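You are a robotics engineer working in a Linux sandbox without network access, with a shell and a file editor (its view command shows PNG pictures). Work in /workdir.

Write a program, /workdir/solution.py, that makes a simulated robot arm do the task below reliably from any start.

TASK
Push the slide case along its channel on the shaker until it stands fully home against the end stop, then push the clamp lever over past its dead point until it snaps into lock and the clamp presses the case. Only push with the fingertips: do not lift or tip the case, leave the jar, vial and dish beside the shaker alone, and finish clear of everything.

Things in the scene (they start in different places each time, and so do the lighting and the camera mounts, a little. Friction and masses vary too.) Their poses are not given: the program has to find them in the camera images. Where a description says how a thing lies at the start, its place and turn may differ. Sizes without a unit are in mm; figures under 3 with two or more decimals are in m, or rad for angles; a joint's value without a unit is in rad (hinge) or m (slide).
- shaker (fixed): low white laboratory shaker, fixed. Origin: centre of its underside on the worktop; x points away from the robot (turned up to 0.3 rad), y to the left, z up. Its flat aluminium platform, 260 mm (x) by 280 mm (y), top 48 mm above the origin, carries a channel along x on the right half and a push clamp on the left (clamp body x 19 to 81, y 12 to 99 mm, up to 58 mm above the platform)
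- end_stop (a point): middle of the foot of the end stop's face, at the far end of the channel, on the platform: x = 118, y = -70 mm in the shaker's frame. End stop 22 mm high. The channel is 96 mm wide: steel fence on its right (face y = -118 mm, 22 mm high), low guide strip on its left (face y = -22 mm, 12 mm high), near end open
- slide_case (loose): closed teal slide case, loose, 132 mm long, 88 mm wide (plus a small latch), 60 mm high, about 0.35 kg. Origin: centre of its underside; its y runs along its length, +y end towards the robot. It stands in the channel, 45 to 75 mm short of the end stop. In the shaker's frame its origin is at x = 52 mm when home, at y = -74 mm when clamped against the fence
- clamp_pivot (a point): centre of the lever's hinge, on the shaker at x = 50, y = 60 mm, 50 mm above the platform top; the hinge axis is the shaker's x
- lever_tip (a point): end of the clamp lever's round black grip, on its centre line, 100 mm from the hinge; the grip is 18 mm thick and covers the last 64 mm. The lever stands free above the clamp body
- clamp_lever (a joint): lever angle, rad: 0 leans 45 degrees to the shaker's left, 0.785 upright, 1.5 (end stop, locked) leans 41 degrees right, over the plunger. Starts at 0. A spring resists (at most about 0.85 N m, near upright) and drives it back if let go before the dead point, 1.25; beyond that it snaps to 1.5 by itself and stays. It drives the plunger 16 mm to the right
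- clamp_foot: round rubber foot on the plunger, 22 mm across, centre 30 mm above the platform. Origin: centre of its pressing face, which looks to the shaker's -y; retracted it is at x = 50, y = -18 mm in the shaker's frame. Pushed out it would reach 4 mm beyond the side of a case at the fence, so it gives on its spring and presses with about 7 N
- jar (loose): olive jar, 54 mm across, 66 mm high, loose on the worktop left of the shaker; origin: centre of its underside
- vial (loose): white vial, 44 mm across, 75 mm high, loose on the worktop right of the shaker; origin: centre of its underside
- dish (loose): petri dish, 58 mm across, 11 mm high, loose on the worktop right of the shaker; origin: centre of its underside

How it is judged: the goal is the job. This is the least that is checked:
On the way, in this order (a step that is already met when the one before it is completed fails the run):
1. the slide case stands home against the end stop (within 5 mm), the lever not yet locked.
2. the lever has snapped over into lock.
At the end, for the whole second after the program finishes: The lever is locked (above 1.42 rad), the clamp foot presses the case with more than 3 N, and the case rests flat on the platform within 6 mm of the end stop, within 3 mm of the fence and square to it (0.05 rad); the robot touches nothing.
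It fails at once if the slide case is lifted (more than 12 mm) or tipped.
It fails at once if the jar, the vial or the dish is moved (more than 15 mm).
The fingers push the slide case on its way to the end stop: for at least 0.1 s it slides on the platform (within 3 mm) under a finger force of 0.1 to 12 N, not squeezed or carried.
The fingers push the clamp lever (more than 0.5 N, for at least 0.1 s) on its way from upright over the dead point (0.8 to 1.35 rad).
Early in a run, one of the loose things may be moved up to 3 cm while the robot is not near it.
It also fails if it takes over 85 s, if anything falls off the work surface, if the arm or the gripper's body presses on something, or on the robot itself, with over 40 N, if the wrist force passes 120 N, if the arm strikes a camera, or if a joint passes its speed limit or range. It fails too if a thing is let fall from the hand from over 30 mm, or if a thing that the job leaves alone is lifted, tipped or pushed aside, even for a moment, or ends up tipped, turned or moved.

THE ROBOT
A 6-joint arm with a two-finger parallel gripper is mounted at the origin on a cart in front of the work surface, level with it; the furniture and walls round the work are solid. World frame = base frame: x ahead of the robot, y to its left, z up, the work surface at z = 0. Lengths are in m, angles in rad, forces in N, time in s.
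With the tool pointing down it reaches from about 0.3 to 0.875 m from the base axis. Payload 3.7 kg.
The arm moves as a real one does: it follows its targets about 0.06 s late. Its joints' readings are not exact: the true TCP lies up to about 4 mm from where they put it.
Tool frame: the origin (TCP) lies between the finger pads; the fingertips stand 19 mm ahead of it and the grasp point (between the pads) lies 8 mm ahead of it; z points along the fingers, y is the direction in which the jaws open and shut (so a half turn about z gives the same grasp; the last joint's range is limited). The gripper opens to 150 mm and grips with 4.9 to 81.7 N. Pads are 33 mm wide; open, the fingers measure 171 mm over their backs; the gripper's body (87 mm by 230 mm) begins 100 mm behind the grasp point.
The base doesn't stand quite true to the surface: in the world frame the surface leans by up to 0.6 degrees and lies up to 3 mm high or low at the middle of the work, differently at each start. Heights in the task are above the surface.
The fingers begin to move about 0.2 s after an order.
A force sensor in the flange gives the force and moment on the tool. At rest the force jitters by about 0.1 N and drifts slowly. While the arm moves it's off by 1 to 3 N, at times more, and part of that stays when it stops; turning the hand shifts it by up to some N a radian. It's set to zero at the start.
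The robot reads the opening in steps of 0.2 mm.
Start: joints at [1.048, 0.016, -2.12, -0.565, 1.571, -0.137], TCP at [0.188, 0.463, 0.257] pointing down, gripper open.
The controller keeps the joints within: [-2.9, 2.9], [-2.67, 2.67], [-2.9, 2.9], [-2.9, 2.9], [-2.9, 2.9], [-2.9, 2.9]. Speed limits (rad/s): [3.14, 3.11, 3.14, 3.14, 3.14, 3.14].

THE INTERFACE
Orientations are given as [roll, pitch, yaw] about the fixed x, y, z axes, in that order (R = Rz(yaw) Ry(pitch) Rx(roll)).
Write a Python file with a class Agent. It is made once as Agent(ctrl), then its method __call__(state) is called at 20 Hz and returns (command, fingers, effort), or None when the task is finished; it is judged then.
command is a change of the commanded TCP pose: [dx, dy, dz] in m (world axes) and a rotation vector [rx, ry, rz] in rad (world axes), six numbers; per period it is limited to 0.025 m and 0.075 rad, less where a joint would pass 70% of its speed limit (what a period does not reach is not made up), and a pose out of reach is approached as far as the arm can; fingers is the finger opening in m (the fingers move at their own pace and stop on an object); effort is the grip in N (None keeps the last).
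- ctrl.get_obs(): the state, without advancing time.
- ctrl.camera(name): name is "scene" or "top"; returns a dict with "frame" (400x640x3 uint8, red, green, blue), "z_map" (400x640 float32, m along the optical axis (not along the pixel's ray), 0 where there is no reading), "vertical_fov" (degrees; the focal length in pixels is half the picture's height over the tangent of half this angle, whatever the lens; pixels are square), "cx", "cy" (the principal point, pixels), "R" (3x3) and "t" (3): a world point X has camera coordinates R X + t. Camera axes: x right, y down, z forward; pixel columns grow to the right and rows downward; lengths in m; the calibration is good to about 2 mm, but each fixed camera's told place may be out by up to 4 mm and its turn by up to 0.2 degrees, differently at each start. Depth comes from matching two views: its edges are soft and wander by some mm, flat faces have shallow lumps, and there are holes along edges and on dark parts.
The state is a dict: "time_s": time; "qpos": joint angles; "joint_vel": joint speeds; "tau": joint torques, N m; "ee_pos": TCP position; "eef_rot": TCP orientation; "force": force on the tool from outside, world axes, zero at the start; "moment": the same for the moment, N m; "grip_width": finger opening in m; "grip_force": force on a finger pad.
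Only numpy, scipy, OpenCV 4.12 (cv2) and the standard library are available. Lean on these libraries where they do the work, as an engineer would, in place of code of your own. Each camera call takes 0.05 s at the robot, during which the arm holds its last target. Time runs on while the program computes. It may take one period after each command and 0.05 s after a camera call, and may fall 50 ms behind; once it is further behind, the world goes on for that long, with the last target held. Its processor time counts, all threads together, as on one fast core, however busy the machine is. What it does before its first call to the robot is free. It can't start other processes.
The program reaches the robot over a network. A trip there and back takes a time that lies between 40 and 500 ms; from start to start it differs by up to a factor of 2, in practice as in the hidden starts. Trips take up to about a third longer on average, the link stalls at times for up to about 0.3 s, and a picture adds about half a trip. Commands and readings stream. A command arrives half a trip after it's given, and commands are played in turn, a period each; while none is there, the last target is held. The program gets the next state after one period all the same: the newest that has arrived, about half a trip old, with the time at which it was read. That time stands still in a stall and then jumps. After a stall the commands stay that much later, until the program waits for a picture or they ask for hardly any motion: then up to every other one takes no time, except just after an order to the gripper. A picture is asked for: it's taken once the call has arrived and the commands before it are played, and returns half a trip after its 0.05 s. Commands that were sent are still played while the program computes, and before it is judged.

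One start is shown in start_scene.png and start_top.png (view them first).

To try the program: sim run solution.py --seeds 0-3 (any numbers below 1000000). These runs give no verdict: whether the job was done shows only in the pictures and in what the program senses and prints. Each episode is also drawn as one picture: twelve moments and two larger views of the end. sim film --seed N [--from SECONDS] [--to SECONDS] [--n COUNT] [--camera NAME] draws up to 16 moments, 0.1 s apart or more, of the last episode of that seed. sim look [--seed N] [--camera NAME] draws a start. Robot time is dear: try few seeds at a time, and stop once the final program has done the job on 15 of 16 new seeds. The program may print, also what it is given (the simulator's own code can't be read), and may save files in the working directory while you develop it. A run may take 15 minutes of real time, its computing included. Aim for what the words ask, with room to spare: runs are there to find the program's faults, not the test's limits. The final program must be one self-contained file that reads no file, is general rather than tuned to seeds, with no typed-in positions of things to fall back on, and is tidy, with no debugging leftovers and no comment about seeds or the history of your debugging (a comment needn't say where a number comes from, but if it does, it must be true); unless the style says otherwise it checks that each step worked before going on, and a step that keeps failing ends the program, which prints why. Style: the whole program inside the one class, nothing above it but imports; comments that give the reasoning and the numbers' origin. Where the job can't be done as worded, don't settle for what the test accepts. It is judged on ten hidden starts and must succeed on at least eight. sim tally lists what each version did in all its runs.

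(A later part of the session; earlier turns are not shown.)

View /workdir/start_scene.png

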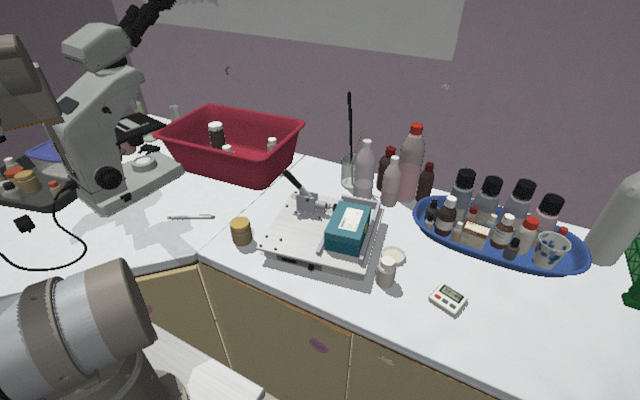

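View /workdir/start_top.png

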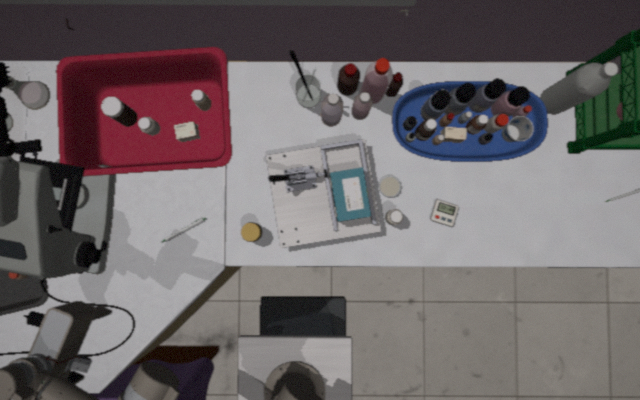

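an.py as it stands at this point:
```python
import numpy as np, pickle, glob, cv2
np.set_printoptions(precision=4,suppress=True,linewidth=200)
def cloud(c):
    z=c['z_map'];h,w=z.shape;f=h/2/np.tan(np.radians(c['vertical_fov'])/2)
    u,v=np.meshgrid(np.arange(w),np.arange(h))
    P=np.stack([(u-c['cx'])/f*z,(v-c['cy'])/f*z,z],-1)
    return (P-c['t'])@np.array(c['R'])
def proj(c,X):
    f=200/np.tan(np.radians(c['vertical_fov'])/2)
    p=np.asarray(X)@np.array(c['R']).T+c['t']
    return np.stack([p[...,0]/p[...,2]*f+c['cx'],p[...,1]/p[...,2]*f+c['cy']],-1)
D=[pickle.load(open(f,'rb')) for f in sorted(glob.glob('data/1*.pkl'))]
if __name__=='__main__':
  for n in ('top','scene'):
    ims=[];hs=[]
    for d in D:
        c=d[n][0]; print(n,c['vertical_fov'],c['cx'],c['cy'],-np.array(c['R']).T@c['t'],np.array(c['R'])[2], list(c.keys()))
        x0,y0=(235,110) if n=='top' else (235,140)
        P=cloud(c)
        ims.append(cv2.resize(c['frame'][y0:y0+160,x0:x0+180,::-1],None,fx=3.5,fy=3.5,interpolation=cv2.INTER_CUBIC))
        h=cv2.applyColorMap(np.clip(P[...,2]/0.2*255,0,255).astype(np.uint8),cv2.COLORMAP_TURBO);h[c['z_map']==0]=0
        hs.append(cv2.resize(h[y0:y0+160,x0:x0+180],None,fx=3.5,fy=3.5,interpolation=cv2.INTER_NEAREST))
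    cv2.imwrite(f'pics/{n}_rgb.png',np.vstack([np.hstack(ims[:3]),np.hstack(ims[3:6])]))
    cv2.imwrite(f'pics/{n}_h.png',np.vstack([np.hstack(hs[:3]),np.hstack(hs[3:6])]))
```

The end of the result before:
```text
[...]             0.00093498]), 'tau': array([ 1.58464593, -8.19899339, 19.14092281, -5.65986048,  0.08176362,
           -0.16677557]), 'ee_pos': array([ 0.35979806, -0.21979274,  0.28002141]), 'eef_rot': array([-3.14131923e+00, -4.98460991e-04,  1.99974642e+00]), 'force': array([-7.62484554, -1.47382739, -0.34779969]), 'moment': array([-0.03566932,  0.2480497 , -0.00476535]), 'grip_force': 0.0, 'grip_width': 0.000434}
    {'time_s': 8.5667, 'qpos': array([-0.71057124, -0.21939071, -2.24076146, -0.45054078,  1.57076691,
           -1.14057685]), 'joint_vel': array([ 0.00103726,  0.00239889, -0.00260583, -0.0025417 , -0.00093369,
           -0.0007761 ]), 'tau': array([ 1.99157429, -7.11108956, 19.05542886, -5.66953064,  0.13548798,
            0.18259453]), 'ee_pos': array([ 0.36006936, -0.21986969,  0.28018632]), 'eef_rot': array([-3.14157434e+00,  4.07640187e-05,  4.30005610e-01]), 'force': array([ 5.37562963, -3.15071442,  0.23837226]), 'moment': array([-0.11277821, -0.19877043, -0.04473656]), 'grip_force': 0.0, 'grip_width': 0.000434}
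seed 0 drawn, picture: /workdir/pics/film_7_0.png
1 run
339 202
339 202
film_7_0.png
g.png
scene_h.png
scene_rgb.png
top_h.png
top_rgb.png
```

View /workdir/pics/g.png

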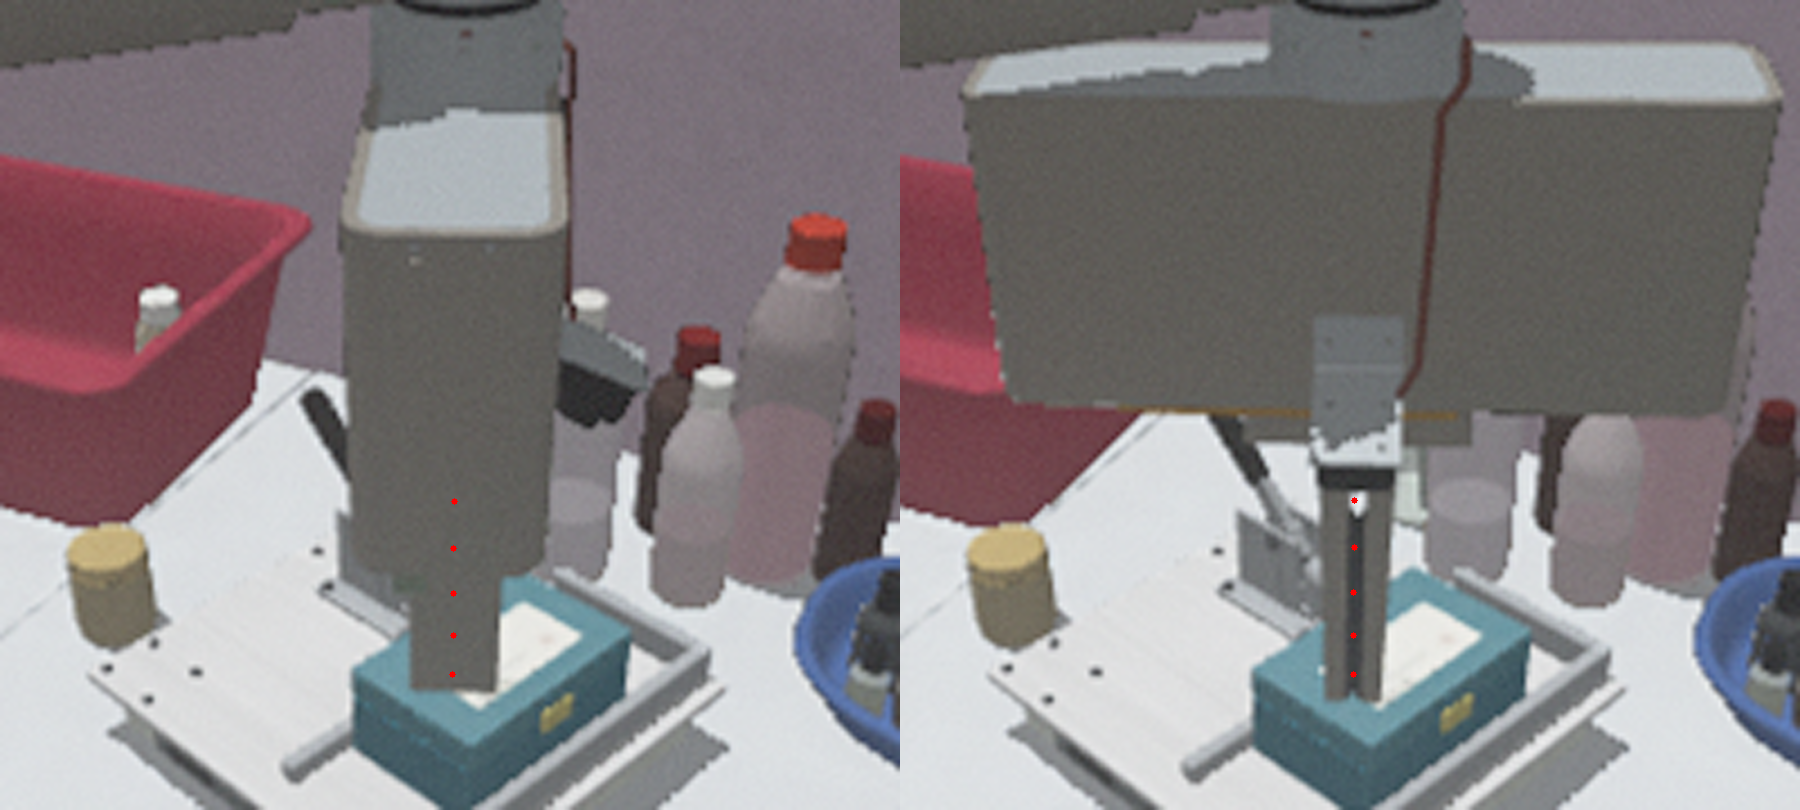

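```bash
cd /workdir; cat > solution.py <<'E'
from types import SimpleNamespace

import cv2
import numpy as np
from scipy.ndimage import map_coordinates
from scipy.optimize import least_squares
from scipy.spatial.transform import Rotation


class Agent:
    """Pushes the slide case home, then the clamp lever into lock.

    Both pushes use the back of a fingertip, with the jaws shut. The cameras
    find the shaker; the end stop is found by touch, which also takes the camera
    and arm errors out of the one direction in which the finger could miss the
    lever. The job is a generator that yields one command per period.

    Units are m, rad, N and s. "Platform coordinates" have the shaker's x and y,
    with z counted from the top of the platform.
    """

    # Sizes from the task description, in platform coordinates.
    PLATFORM_HALF = np.array([0.130, 0.140])
    PLATFORM_HEIGHT = 0.048
    CASE_LENGTH, CASE_WIDTH, CASE_HEIGHT = 0.132, 0.088, 0.060
    CASE_HOME_X, CASE_CLAMPED_Y, CHANNEL_Y = 0.052, -0.074, -0.070
    PIVOT = np.array([0.050, 0.060, 0.050])
    GRIP_FROM, GRIP_TO, GRIP_RADIUS = 0.036, 0.100, 0.009
    UPRIGHT, LOCKED = 0.785, 1.42
    TIP_AHEAD = 0.019
    FINGER_BACK = 0.0105  # (171 mm over the backs - 150 mm opening) / 2
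    PERIOD = 0.05

    # Fingertip height for travel: 40 mm over the upright lever's 150 mm.
    TRAVEL_Z = 0.190
    # Below the top of the 22 mm end stop, so the case cannot tip over it, yet
    # clear of the platform with the surface 3 mm and the arm 4 mm out.
    PUSH_Z = 0.014
    # The hand leans back so that only the finger's very tip meets the case.
    PUSH_LEAN = 0.14
    # The cameras (4 mm and 0.2 degrees) and the arm (4 mm) out together.
    PLACE_ERROR = 0.012
    # Slow enough that a few tenths of a second of delay cost under 1 mm.
    CREEP_SPEED = 0.0025
    # A rise that is more than the sensor's 1 to 3 N of error in motion.
    STOP_FORCE = 4.0
    # The finger meets the grip this far from the hinge: far out for leverage
    # (0.85 N m takes 11 N), but with height errors still well on the grip.
    PUSH_RADIUS = 0.080
    # Twice what the lever needs: more means that something is in the way.
    JAM_FORCE = 25.0
    TRIES = 3

    class Failure(Exception):
        """A step that cannot be completed; the message says why."""

    def __init__(self, ctrl):
        self.ctrl = ctrl
        self.job = self.run()
        self.state = None
        self.stale = 0        # periods for which no new reading has come
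        self.pose = None      # commanded fingertip x, y, z, hand yaw and lean
        self.yaw = None       # the shaker's turn
        self.origin = None    # the platform's centre, as the arm should take it
        self.seen_origin = {}  # the same point as each camera sees it
        self.worktop = {}     # z = a x + b y + c as each camera sees it

    def __call__(self, state):
        repeated = self.state is not None and state["time_s"] == self.state["time_s"]
        self.stale = self.stale + 1 if repeated else 0
        self.state = state
        command = next(self.job, None)
        # The jaws stay shut, firmly enough not to give under the pushes.
        return None if command is None else (command, 0.0, 40.0)

    # ------------------------------------------------------------------ the job

    def run(self):
        tip = self.state["ee_pos"] - np.array([0.0, 0.0, self.TIP_AHEAD])
        self.pose = np.array([*tip, self.state["eef_rot"][2], 0.0])
        try:
            yield from self.attempt(self.find_shaker)
            yield from self.swing_in()
            yield from self.attempt(self.push_case)
            yield from self.attempt(self.push_lever)
            yield from self.attempt(self.check_result)
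            print("Done: the case is home and the clamp is locked.")
        except self.Failure as failure:
            print(f"Giving up: {failure}")

    def attempt(self, step):
        """Run a step until it works, lifting the hand clear after a failure."""
        for _ in range(self.TRIES):
            try:
                return (yield from step())
            except self.Failure as failure:
                reason = f"{step.__name__}: {failure}"
            print(reason)
            if self.origin is not None:
                yield from self.rise()
        raise self.Failure(reason)

    def find_shaker(self):
        """The platform's outline gives the turn, the black grip the place.

        Depth edges wander, colour edges do not, so the grip is the better
        landmark. The two cameras' errors are independent: take their mean.
        """
        yield from self.hold(0.1)
        top, scene = self.look("top"), self.look("scene")
        rough, self.yaw = self.fit_platform(top)
        self.seen_origin["top"] = self.origin_from_grip(top, rough)
        self.seen_origin["scene"] = self.origin_from_grip(scene, self.seen_origin["top"])
        first, second = self.seen_origin.values()
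        if np.linalg.norm((first - second)[:2]) > 2 * self.PLACE_ERROR:
            raise self.Failure("the cameras disagree on where the shaker is")
        self.origin = (first + second) / 2
        # The stated height (within 3 mm) is at least as good as the measured one.
        self.origin[2] = (self.origin[2] + self.PLATFORM_HEIGHT) / 2

    def swing_in(self):
        """Go round the base to the viewing pose; a chord could pass too near it."""
        def polar(pose):
            return np.array([np.hypot(*pose[:2]), np.arctan2(pose[1], pose[0]), *pose[2:]])

        start, goal = polar(self.pose), polar(self.viewing_pose())

        def path(share):
            radius, bearing, *rest = start + share * (goal - start)
            return np.array([radius * np.cos(bearing), radius * np.sin(bearing), *rest])

        yield from self.follow(map(path, self.eased(3.0)))

    def push_case(self):
        # Look again now: the case may have been moved since the start.
        case_x, _, _ = self.case_on_platform(self.look("top"))
        behind = self.CASE_LENGTH / 2 + self.FINGER_BACK
        home = self.CASE_HOME_X - behind

        def at(x, z=self.PUSH_Z):
            # Of the two yaws that face a finger's back to the case, this one
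            # keeps the last joint far from its limits.
            return self.hand_pose([x, self.CHANNEL_Y, z], -np.pi / 2, self.PUSH_LEAN)

        # Come down with room for the case being moved 30 mm even after the look.
        start = case_x - behind - 0.030 - self.PLACE_ERROR
        yield from self.move(at(start, self.TRAVEL_Z))
        yield from self.move(at(start, self.CASE_HEIGHT + 0.020))
        yield from self.descend(at(start))

        # The case slides under a few N, so the approach should meet nothing firm.
        if (yield from self.move(at(home - self.PLACE_ERROR), 0.025, self.force_guard(8.0))):
            yield from self.back_off([-0.015, 0.0, 0.0])
            raise self.Failure("the case sticks short of the end stop")
        touch = yield from self.creep(at(home + self.PLACE_ERROR))
        yield from self.back_off([-0.015, 0.0, 0.0])
        yield from self.rise()
        yield from self.move(self.viewing_pose())

        gap = self.CASE_HOME_X - self.case_on_platform(self.look("top"))[0]
        if touch is None or abs(gap) > 0.005:
            raise self.Failure(f"the case is not home (gap {gap * 1000:.1f} mm)")
        self.origin += self.turn([touch - home, 0.0, 0.0])

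    def push_lever(self):
        ready = self.lever_contact(0.0) + [0.0, 0.010 + self.PLACE_ERROR, 0.0]
        yield from self.move(self.hand_pose([*ready[:2], self.TRAVEL_Z]))
        yield from self.descend(self.hand_pose(ready))
        jammed = self.force_guard(self.JAM_FORCE)
        yield from self.move(self.hand_pose(self.lever_contact(0.0)), 0.020, jammed)

        # Stop between the dead point (1.25) and the lever's own stop (1.5), and
        # look while the finger is still there to keep it from springing back.
        # The further strokes cover the place error (12 mm is 0.15 rad).
        for start, end, seconds in ((0.0, 1.36, 6.0), (1.36, 1.44, 0.8), (1.44, 1.52, 0.8)):
            angles = start + self.eased(seconds) * (end - start)
            arc = (self.hand_pose(self.lever_contact(angle)) for angle in angles)
            blocked = yield from self.follow(arc, jammed)
            yield from self.hold(0.4)
            angle = self.lever_angle(self.look("scene"))
            if angle > self.LOCKED:
                yield from self.back_off([0.0, 0.010, 0.010])
                yield from self.rise()
                return
            if blocked:
                break
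        raise self.Failure(f"the lever stays at {angle:.2f} rad")

    def check_result(self):
        yield from self.move(self.viewing_pose())
        angle = self.lever_angle(self.look("scene"))
        x, y, skew = self.case_on_platform(self.look("top"))
        gap, side = self.CASE_HOME_X - x, y - self.CASE_CLAMPED_Y
        report = (f"lever {angle:.2f} rad, case {gap * 1000:.1f} mm from the end stop, "
                  f"{side * 1000:.1f} mm from the fence, turned {skew:.3f} rad")
        if angle < self.LOCKED or gap > 0.006 or side > 0.003 or abs(skew) > 0.05:
            raise self.Failure(report)
        print(f"Seen at the end: {report}")

    # ----------------------------------------------------------------- geometry

    def turn(self, vector, inverse=False):
        """Platform axes to world axes, or back."""
        return Rotation.from_euler("z", self.yaw).apply(vector, inverse=inverse)

    def hand_pose(self, point, yaw=0.0, lean=0.0):
        """World pose for fingertips at a point in platform coordinates."""
        return np.array([*(self.origin + self.turn(point)), self.yaw + yaw, lean])

    def viewing_pose(self):
        """Over the platform's left edge, where the arm hides neither case nor lever."""
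        return self.hand_pose([0.0, self.PLATFORM_HALF[1] + 0.040, self.TRAVEL_Z])

    def lever_point(self, angle, radius):
        """Point(s) on the lever's centre line, in platform coordinates."""
        lean = angle - self.UPRIGHT
        return self.PIVOT + np.multiply.outer(radius, [0.0, -np.sin(lean), np.cos(lean)])

    def lever_contact(self, angle):
        """Where upright fingertips stand when they hold the lever at an angle.

        A straight push could jam the 45 degree lever by friction, so the finger
        goes round with it. Up to upright the grip's round end rolls on the back
        of the fingertip; after that the tip's edge bears on the grip's side.
        """
        lean = angle - self.UPRIGHT
        if lean < 0:
            end = self.GRIP_TO - self.GRIP_RADIUS
            overlap = end - self.PUSH_RADIUS - self.GRIP_RADIUS * lean
            edge = self.lever_point(angle, end) + [0.0, self.GRIP_RADIUS, -overlap]
        else:
            normal = np.array([0.0, np.cos(lean), np.sin(lean)])
            edge = self.lever_point(angle, self.PUSH_RADIUS) + self.GRIP_RADIUS * normal
        return edge + [0.0, self.FINGER_BACK, 0.0]

    def tcp(self, pose):
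        """TCP position and rotation; the lean swings the fingers towards tool -y."""
        rotation = Rotation.from_euler("xyz", [np.pi + pose[4], 0.0, pose[3]])
        return pose[:3] - rotation.apply([0.0, 0.0, self.TIP_AHEAD]), rotation

    def measured_tip(self):
        """The fingertips' place by the joint readings, in platform coordinates."""
        rotation = Rotation.from_euler("xyz", self.state["eef_rot"])
        tip = self.state["ee_pos"] + rotation.apply([0.0, 0.0, self.TIP_AHEAD])
        return self.turn(tip - self.origin, inverse=True)

    # ------------------------------------------------------------------- motion

    def hold(self, seconds):
        for _ in range(round(seconds / self.PERIOD)):
            yield np.zeros(6)

    def eased(self, seconds):
        """Shares of the way, one per period, that start and end at rest."""
        time = np.linspace(0.0, 1.0, int(np.ceil(seconds / self.PERIOD)) + 1)[1:]
        return time * time * (3 - 2 * time)

    def follow(self, poses, guard=None):
        """Command one pose per period; True if the guard cut the motion short."""
        for pose in poses:
            if guard is not None and guard():
                return True
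            (old_place, old_turn), (place, turn) = self.tcp(self.pose), self.tcp(pose)
            self.pose = pose
            yield np.array([*(place - old_place), *(turn * old_turn.inv()).as_rotvec()])
        return False

    def move(self, goal, speed=0.15, guard=None):
        """Straight move at a mean speed; turning is kept to a mean of 0.7 rad/s.

        That stays well under the command limits, so no part of a command is lost.
        """
        change = goal - self.pose
        seconds = max(np.linalg.norm(change[:3]) / speed, np.linalg.norm(change[3:]) / 0.7, 0.4)
        return (yield from self.follow(self.pose + np.outer(self.eased(seconds), change), guard))

    def back_off(self, offset):
        yield from self.move(self.pose + [*self.turn(offset), 0.0, 0.0], 0.030)

    def rise(self):
        goal = self.pose.copy()
        goal[2] = self.origin[2] + self.TRAVEL_Z
        yield from self.move(goal)

    def descend(self, goal):
        """Lower the hand slowly into a place that should be free."""
        yield from self.hold(0.4)
        if (yield from self.move(goal, 0.040, self.force_guard(10.0))):
            raise self.Failure("the fingers met something on the way down")
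        yield from self.hold(0.4)

    def force_guard(self, limit):
        """A test for a change of force from now on: the sensor's zero wanders."""
        zero = np.array(self.state["force"])
        return lambda: np.linalg.norm(self.state["force"] - zero) > limit

    def creep(self, goal):
        """Creep along the channel; the fingertips' x where the case stops, or None."""
        pushes = []

        def stopped():
            # Against the last two seconds, which takes out friction and drift.
            pushes.append(-self.turn(self.state["force"], inverse=True)[0])
            return pushes[-1] - np.median(pushes[-40:]) > self.STOP_FORCE

        steps = round(np.linalg.norm(goal - self.pose) / (self.CREEP_SPEED * self.PERIOD))
        for pose in np.linspace(self.pose, goal, steps + 1)[1:]:
            while self.stale > 1:  # do not push on blind while the link stalls
                yield from self.hold(self.PERIOD)
            if (yield from self.follow([pose], stopped)):
                return self.measured_tip()[0]
        return None

    # ------------------------------------------------------------------- vision

    def look(self, name):
        """Take a picture and work out each pixel's height above the worktop."""
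        shot = self.ctrl.camera(name)
        depth = shot["z_map"]
        rotation = np.asarray(shot["R"])
        view = SimpleNamespace(
            name=name, rotation=rotation, eye=-rotation.T @ shot["t"],
            focal=depth.shape[0] / 2 / np.tan(np.radians(shot["vertical_fov"]) / 2),
            centre=np.array([shot["cx"], shot["cy"]]),
            colour=shot["frame"].astype(np.float32))
        view.grey = cv2.cvtColor(view.colour, cv2.COLOR_RGB2GRAY)
        pixels = np.dstack(np.indices(depth.shape)[::-1])
        points = view.eye + self.rays(view, pixels) * depth[..., None]
        points[depth == 0] = np.nan
        if name not in self.worktop:
            self.worktop[name] = self.fit_worktop(points[::4, ::4].reshape(-1, 3))
        a, b, c = self.worktop[name]
        view.height = points @ [-a, -b, 1.0] - c
        return view

    def fit_worktop(self, points):
        """Plane through the points near z = 0 that lie ahead, within the arm's reach."""
        points = points[(points[:, 0] > 0.3) & (np.hypot(*points[:, :2].T) < 0.875)]
        terms = np.column_stack([points[:, :2], np.ones(len(points))])
        plane = np.zeros(3)
        for band in (0.025, 0.010, 0.006):
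            near = np.abs(points[:, 2] - terms @ plane) < band
            if near.sum() < 100:
                raise self.Failure("the worktop is not in view")
            plane = np.linalg.lstsq(terms[near], points[near, 2], rcond=None)[0]
        return plane

    @staticmethod
    def rays(view, pixels):
        """World directions through pixels, scaled to unit depth."""
        return (pixels - view.centre) / view.focal @ view.rotation[:2] + view.rotation[2]

    def at_height(self, view, pixels, height):
        """World points of pixels known to lie at a height above the worktop."""
        a, b, c = self.worktop[view.name]
        normal, rays = np.array([-a, -b, 1.0]), self.rays(view, pixels)
        return view.eye + rays * ((height + c - view.eye @ normal) / (rays @ normal))[..., None]

    def project(self, view, origin, points):
        """Pixels of points in platform coordinates."""
        local = (origin + self.turn(points) - view.eye) @ view.rotation.T
        return view.centre + view.focal * local[..., :2] / local[..., 2:]

    @staticmethod
    def fit_rectangle(outline, half, guess, scatter):
        """Fit x, y, yaw and an all-round margin of a rectangle to outline points.

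        The margin takes up blur; the loss ignores points that belong to other things.
        """
        def distances(fit):
            cos, sin = np.cos(fit[2]), np.sin(fit[2])
            local = (outline[:, :2] - fit[:2]) @ [[cos, -sin], [sin, cos]]
            return (np.abs(local) - half).max(axis=1) - fit[3]

        return least_squares(distances, [*guess, 0.0], loss="cauchy", f_scale=scatter,
                             x_scale=[1, 1, 10, 1])

    def find_case(self, view):
        """World centre and yaw of the lid: the teal patch of its size and height."""
        red, green, blue = np.moveaxis(view.colour, 2, 0)
        # Green and blue both exceed red in teal, whatever the brightness.
        teal = (np.minimum(green, blue) - red > 0.18 * green + 4) & (blue < 1.5 * green)
        lid_height = self.PLATFORM_HEIGHT + self.CASE_HEIGHT
        half = np.array([self.CASE_LENGTH, self.CASE_WIDTH]) / 2
        contours, _ = cv2.findContours(teal.astype(np.uint8), cv2.RETR_EXTERNAL, cv2.CHAIN_APPROX_NONE)
        for contour in contours:
            if len(contour) < 60:
                continue
            column, row = contour[:, 0].mean(axis=0).astype(int)
            middle = view.height[row - 3:row + 4, column - 3:column + 4]
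            if not (np.abs(middle - lid_height) < 0.015).any():
                continue
            outline = self.at_height(view, contour[:, 0], lid_height)
            centre = outline.mean(axis=0)
            long_axis = np.linalg.svd(outline - centre, full_matrices=False)[2][0]
            guess = [*centre[:2], np.arctan(long_axis[1] / long_axis[0])]
            fit = self.fit_rectangle(outline, half, guess, 0.002)
            if abs(fit.x[3]) < 0.006 and np.median(np.abs(fit.fun)) < 0.003:
                return np.array([*fit.x[:2], centre[2]]), fit.x[2]
        raise self.Failure("the slide case is not in view")

    def case_on_platform(self, view):
        """The case's x, y and turn on the platform; the camera's own error cancels."""
        centre, yaw = self.find_case(view)
        x, y, _ = self.turn(centre - self.seen_origin[view.name], inverse=True)
        return x, y, yaw - self.yaw

    def fit_platform(self, view):
        """World centre and yaw of the raised rectangle on which the case stands."""
        case, yaw = self.find_case(view)
        # First guess: the case stands mid-channel, 60 mm short of home.
        offset = [self.CASE_HOME_X - 0.060, self.CHANNEL_Y, self.CASE_HEIGHT]
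        guess = case - Rotation.from_euler("z", yaw).apply(offset)
        raised = (view.height > self.PLATFORM_HEIGHT / 2).astype(np.uint8)
        raised = cv2.morphologyEx(raised, cv2.MORPH_CLOSE, np.ones((3, 3), np.uint8))
        contours, _ = cv2.findContours(raised, cv2.RETR_LIST, cv2.CHAIN_APPROX_NONE)
        outline = self.at_height(view, np.vstack(contours)[:, 0], self.PLATFORM_HEIGHT)
        # The guess may be 15 + 30 mm out along the channel, much less across it.
        local = Rotation.from_euler("z", -yaw).apply(outline - guess)[:, :2]
        off_edge = ((np.abs(local) - self.PLATFORM_HALF) / [0.055, 0.025]).max(axis=1)
        outline = outline[np.abs(off_edge) < 1]
        fit = self.fit_rectangle(outline, self.PLATFORM_HALF, [*guess[:2], yaw], 0.020)
        fit = self.fit_rectangle(outline, self.PLATFORM_HALF, fit.x[:3], 0.004)
        if abs(fit.x[3]) > 0.010 or (np.abs(fit.fun) < 0.006).sum() < 150:
            raise self.Failure("the shaker's platform is not in view")
        return np.array([*fit.x[:2], guess[2]]), fit.x[2]

    def origin_from_grip(self, view, guess):
        """The platform's centre from the black grip of the open lever."""
        middle = self.lever_point(0.0, (self.GRIP_FROM + self.GRIP_TO) / 2)
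        expected = self.project(view, guess, middle)
        # The grip is about 25 pixels long in either camera, on a pale ground.
        corner = np.round(expected) - 30
        patch = cv2.getRectSubPix(view.grey, (61, 61), tuple(corner + 30))
        dark = (patch < 0.35 * np.percentile(patch, 75)).astype(np.uint8)
        colour = cv2.getRectSubPix(view.colour, (61, 61), tuple(corner + 30))
        dark[np.ptp(colour, axis=2) > 25] = 0  # dark but coloured: something behind it
        dark = cv2.morphologyEx(dark, cv2.MORPH_OPEN, np.ones((3, 3), np.uint8))
        _, _, stats, centres = cv2.connectedComponentsWithStats(dark)
        centres = centres[1:][stats[1:, cv2.CC_STAT_AREA] > 50] + corner
        misses = np.linalg.norm(centres - expected, axis=1)
        if not (misses < 10).any():
            raise self.Failure(f"the {view.name} camera does not show the open lever")
        seen = self.at_height(view, centres[misses.argmin()], self.PLATFORM_HEIGHT + middle[2])
        return seen - self.turn(middle)

    def lever_angle(self, view):
        """The angle at which the grip's centre line lies on the darkest pixels."""
        angles = np.arange(-0.2, 1.8, 0.01)
        radii = np.linspace(self.GRIP_FROM + self.GRIP_RADIUS, self.GRIP_TO - self.GRIP_RADIUS, 12)
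        points = np.vstack([self.lever_point(angle, radii) for angle in angles])
        pixels = self.project(view, self.seen_origin[view.name], points)
        value = map_coordinates(view.colour.max(axis=2), pixels.T[::-1], order=1)
        value = value.reshape(len(angles), -1).mean(axis=1)
        ground, darkest = np.median(value), value.argmin()
        if value[darkest] > 0.5 * ground:
            raise self.Failure("the lever is not in view")
        # The grip is some 0.25 rad thick: take the middle of the dark stretch.
        weight = np.clip(0.7 * value[darkest] + 0.3 * ground - value, 0, None)
        weight[np.abs(angles - angles[darkest]) > 0.25] = 0
        return np.average(angles, weights=weight)
E
cat > off.py <<'E'
from an import *
from solution import Agent
import time
for d in D:
  for k in range(len(d['top'])):
    class C:
        def camera(s,n): return d[n][k]
    a=Agent(C()); t=time.process_time(); list(a.find_shaker()); t=time.process_time()-t
    top=a.look('top'); r,_=a.fit_platform(top); o=a.seen_origin['top']
    print('o',a.origin,'yaw %.3f'%a.yaw,'outl-grip',a.turn(r-o,True)*1e3//.1/10,'sc-top',a.turn(a.seen_origin['scene']-o,True)*1e3//.1/10,'case',np.array(a.case_on_platform(top)),'lev %.3f'%a.lever_angle(a.look('scene')),'t %.2f'%t)
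    S=[]
    for p in ([-.118,.128,0],[.118,.128,0],[.05,-.014,.03]):
        px=np.round(a.project(top,o,p)); pt=cv2.getRectSubPix(top.grey,(7,7),tuple(px)); j,i=np.unravel_index(cv2.GaussianBlur(pt,(3,3),0).argmin(),pt.shape); px+= [i-3,j-3]
        n=5 if p[2]==0 else 13
        pt=cv2.getRectSubPix(top.grey,(n,n),tuple(px)); w=np.clip((np.median(pt)+pt.min())/2-pt,0,None); m=cv2.moments(w); px+=[m['m10']/m['m00']-n//2,m['m01']/m['m00']-n//2]
        S.append(a.turn(a.at_height(top,px,.048+p[2])-o,True)[:2]*1e3)
    print('     screws',np.round(np.ravel(S),1),'yawerr %.4f'%((S[1][1]-S[0][1])/236))
E
python3 off.py
```

```text
o [ 0.5113 -0.0495  0.0483] yaw 0.274 outl-grip [ 0.9  2.2 -0.3] sc-top [ 2.3 -3.5  0.1] case [-0.0141 -0.0671 -0.009 ] lev 0.000 t 0.08
     screws [-119.1  133.6  120.3  132.3   48.2  -11.6] yawerr -0.0056
o [ 0.51   -0.0493  0.0483] yaw 0.263 outl-grip [ 2.6  2.  -0.4] sc-top [ 2.3 -3.6  0.3] case [-0.0122 -0.0679 -0.0006] lev -0.002 t 0.06
     screws [-119.5  131.7  119.8  132.9   49.4  -11.9] yawerr 0.0052
o [ 0.5333 -0.1089  0.05  ] yaw 0.050 outl-grip [ 1.7  4.2 -1. ] sc-top [  1.    6.8 -10.6] case [-0.0187 -0.0665 -0.0149] lev -0.008 t 0.06
     screws [-117.6  132.   120.4  131.7   50.6  -11.4] yawerr -0.0013
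o [ 0.5337 -0.11    0.05  ] yaw 0.058 outl-grip [ 1.6  4.1 -0.9] sc-top [ -0.1   5.7 -10.8] case [-0.0201 -0.0657 -0.0256] lev -0.003 t 0.06
     screws [-117.7  133.5  120.5  131.4   49.4  -11.2] yawerr -0.0087
o [ 0.5616 -0.1137  0.0477] yaw -0.239 outl-grip [-0.3  6.  -2.3] sc-top [-5.4  4.8  0.5] case [-0.0068 -0.0665 -0.0195] lev -0.002 t 0.09
     screws [-119.6  134.3  120.3  133.6   49.2  -11.7] yawerr -0.0030
o [ 0.5614 -0.113   0.0479] yaw -0.240 outl-grip [ 0.3  3.4 -2.4] sc-top [-5.9  2.7  0.7] case [-0.0069 -0.0679 -0.0221] lev -0.000 t 0.08
     screws [-119.4  132.4  120.2  131.9   49.5  -13.5] yawerr -0.0020
o [ 0.568  -0.086   0.0514] yaw -0.285 outl-grip [-1.2  6.  -1.5] sc-top [-5.4 -3.8  1.2] case [-0.0002 -0.0658  0.0033] lev -0.001 t 0.06
     screws [-119.2  133.8  120.2  132.2   49.5  -12.6] yawerr -0.0068
o [ 0.5672 -0.0853  0.0515] yaw -0.293 outl-grip [-1.5  4.8 -1.9] sc-top [-5.2 -3.7  0.7] case [ 0.0013 -0.0662  0.0097] lev 0.002 t 0.07
     screws [-119.4  132.5  119.9  132.9   50.6  -12.5] yawerr 0.0017
o [ 0.5603 -0.063   0.0507] yaw -0.253 outl-grip [-0.9 -0.3  0.6] sc-top [-1.1  0.   1.4] case [-0.0052 -0.0693 -0.0135] lev -0.001 t 0.07
     screws [-118.8  130.9  119.6  130.1   48.6  -13.3] yawerr -0.0036
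o [ 0.5602 -0.0626  0.0507] yaw -0.257 outl-grip [-0.5  0.1  0.4] sc-top [-0.8  0.3  0.8] case [-0.0044 -0.0695 -0.0079] lev -0.003 t 0.06
     screws [-119.   130.1  119.2  130.4   49.   -13.3] yawerr 0.0013
o [ 0.5155 -0.1107  0.0477] yaw -0.122 outl-grip [-1.1  2.6 -1.8] sc-top [ 2.8  2.1 -1.4] case [-0.0227 -0.0671 -0.0234] lev -0.007 t 0.06
     screws [-119.3  133.5  119.8  130.8   48.1  -12.3] yawerr -0.0111
o [ 0.5135 -0.1093  0.0477] yaw -0.141 outl-grip [ 0.7  0.7 -1.8] sc-top [ 2.6  2.1 -1.4] case [-0.0193 -0.0687 -0.0046] lev -0.006 t 0.06
     screws [-119.7  129.9  119.4  132.2   50.6  -12.1] yawerr 0.0100
```

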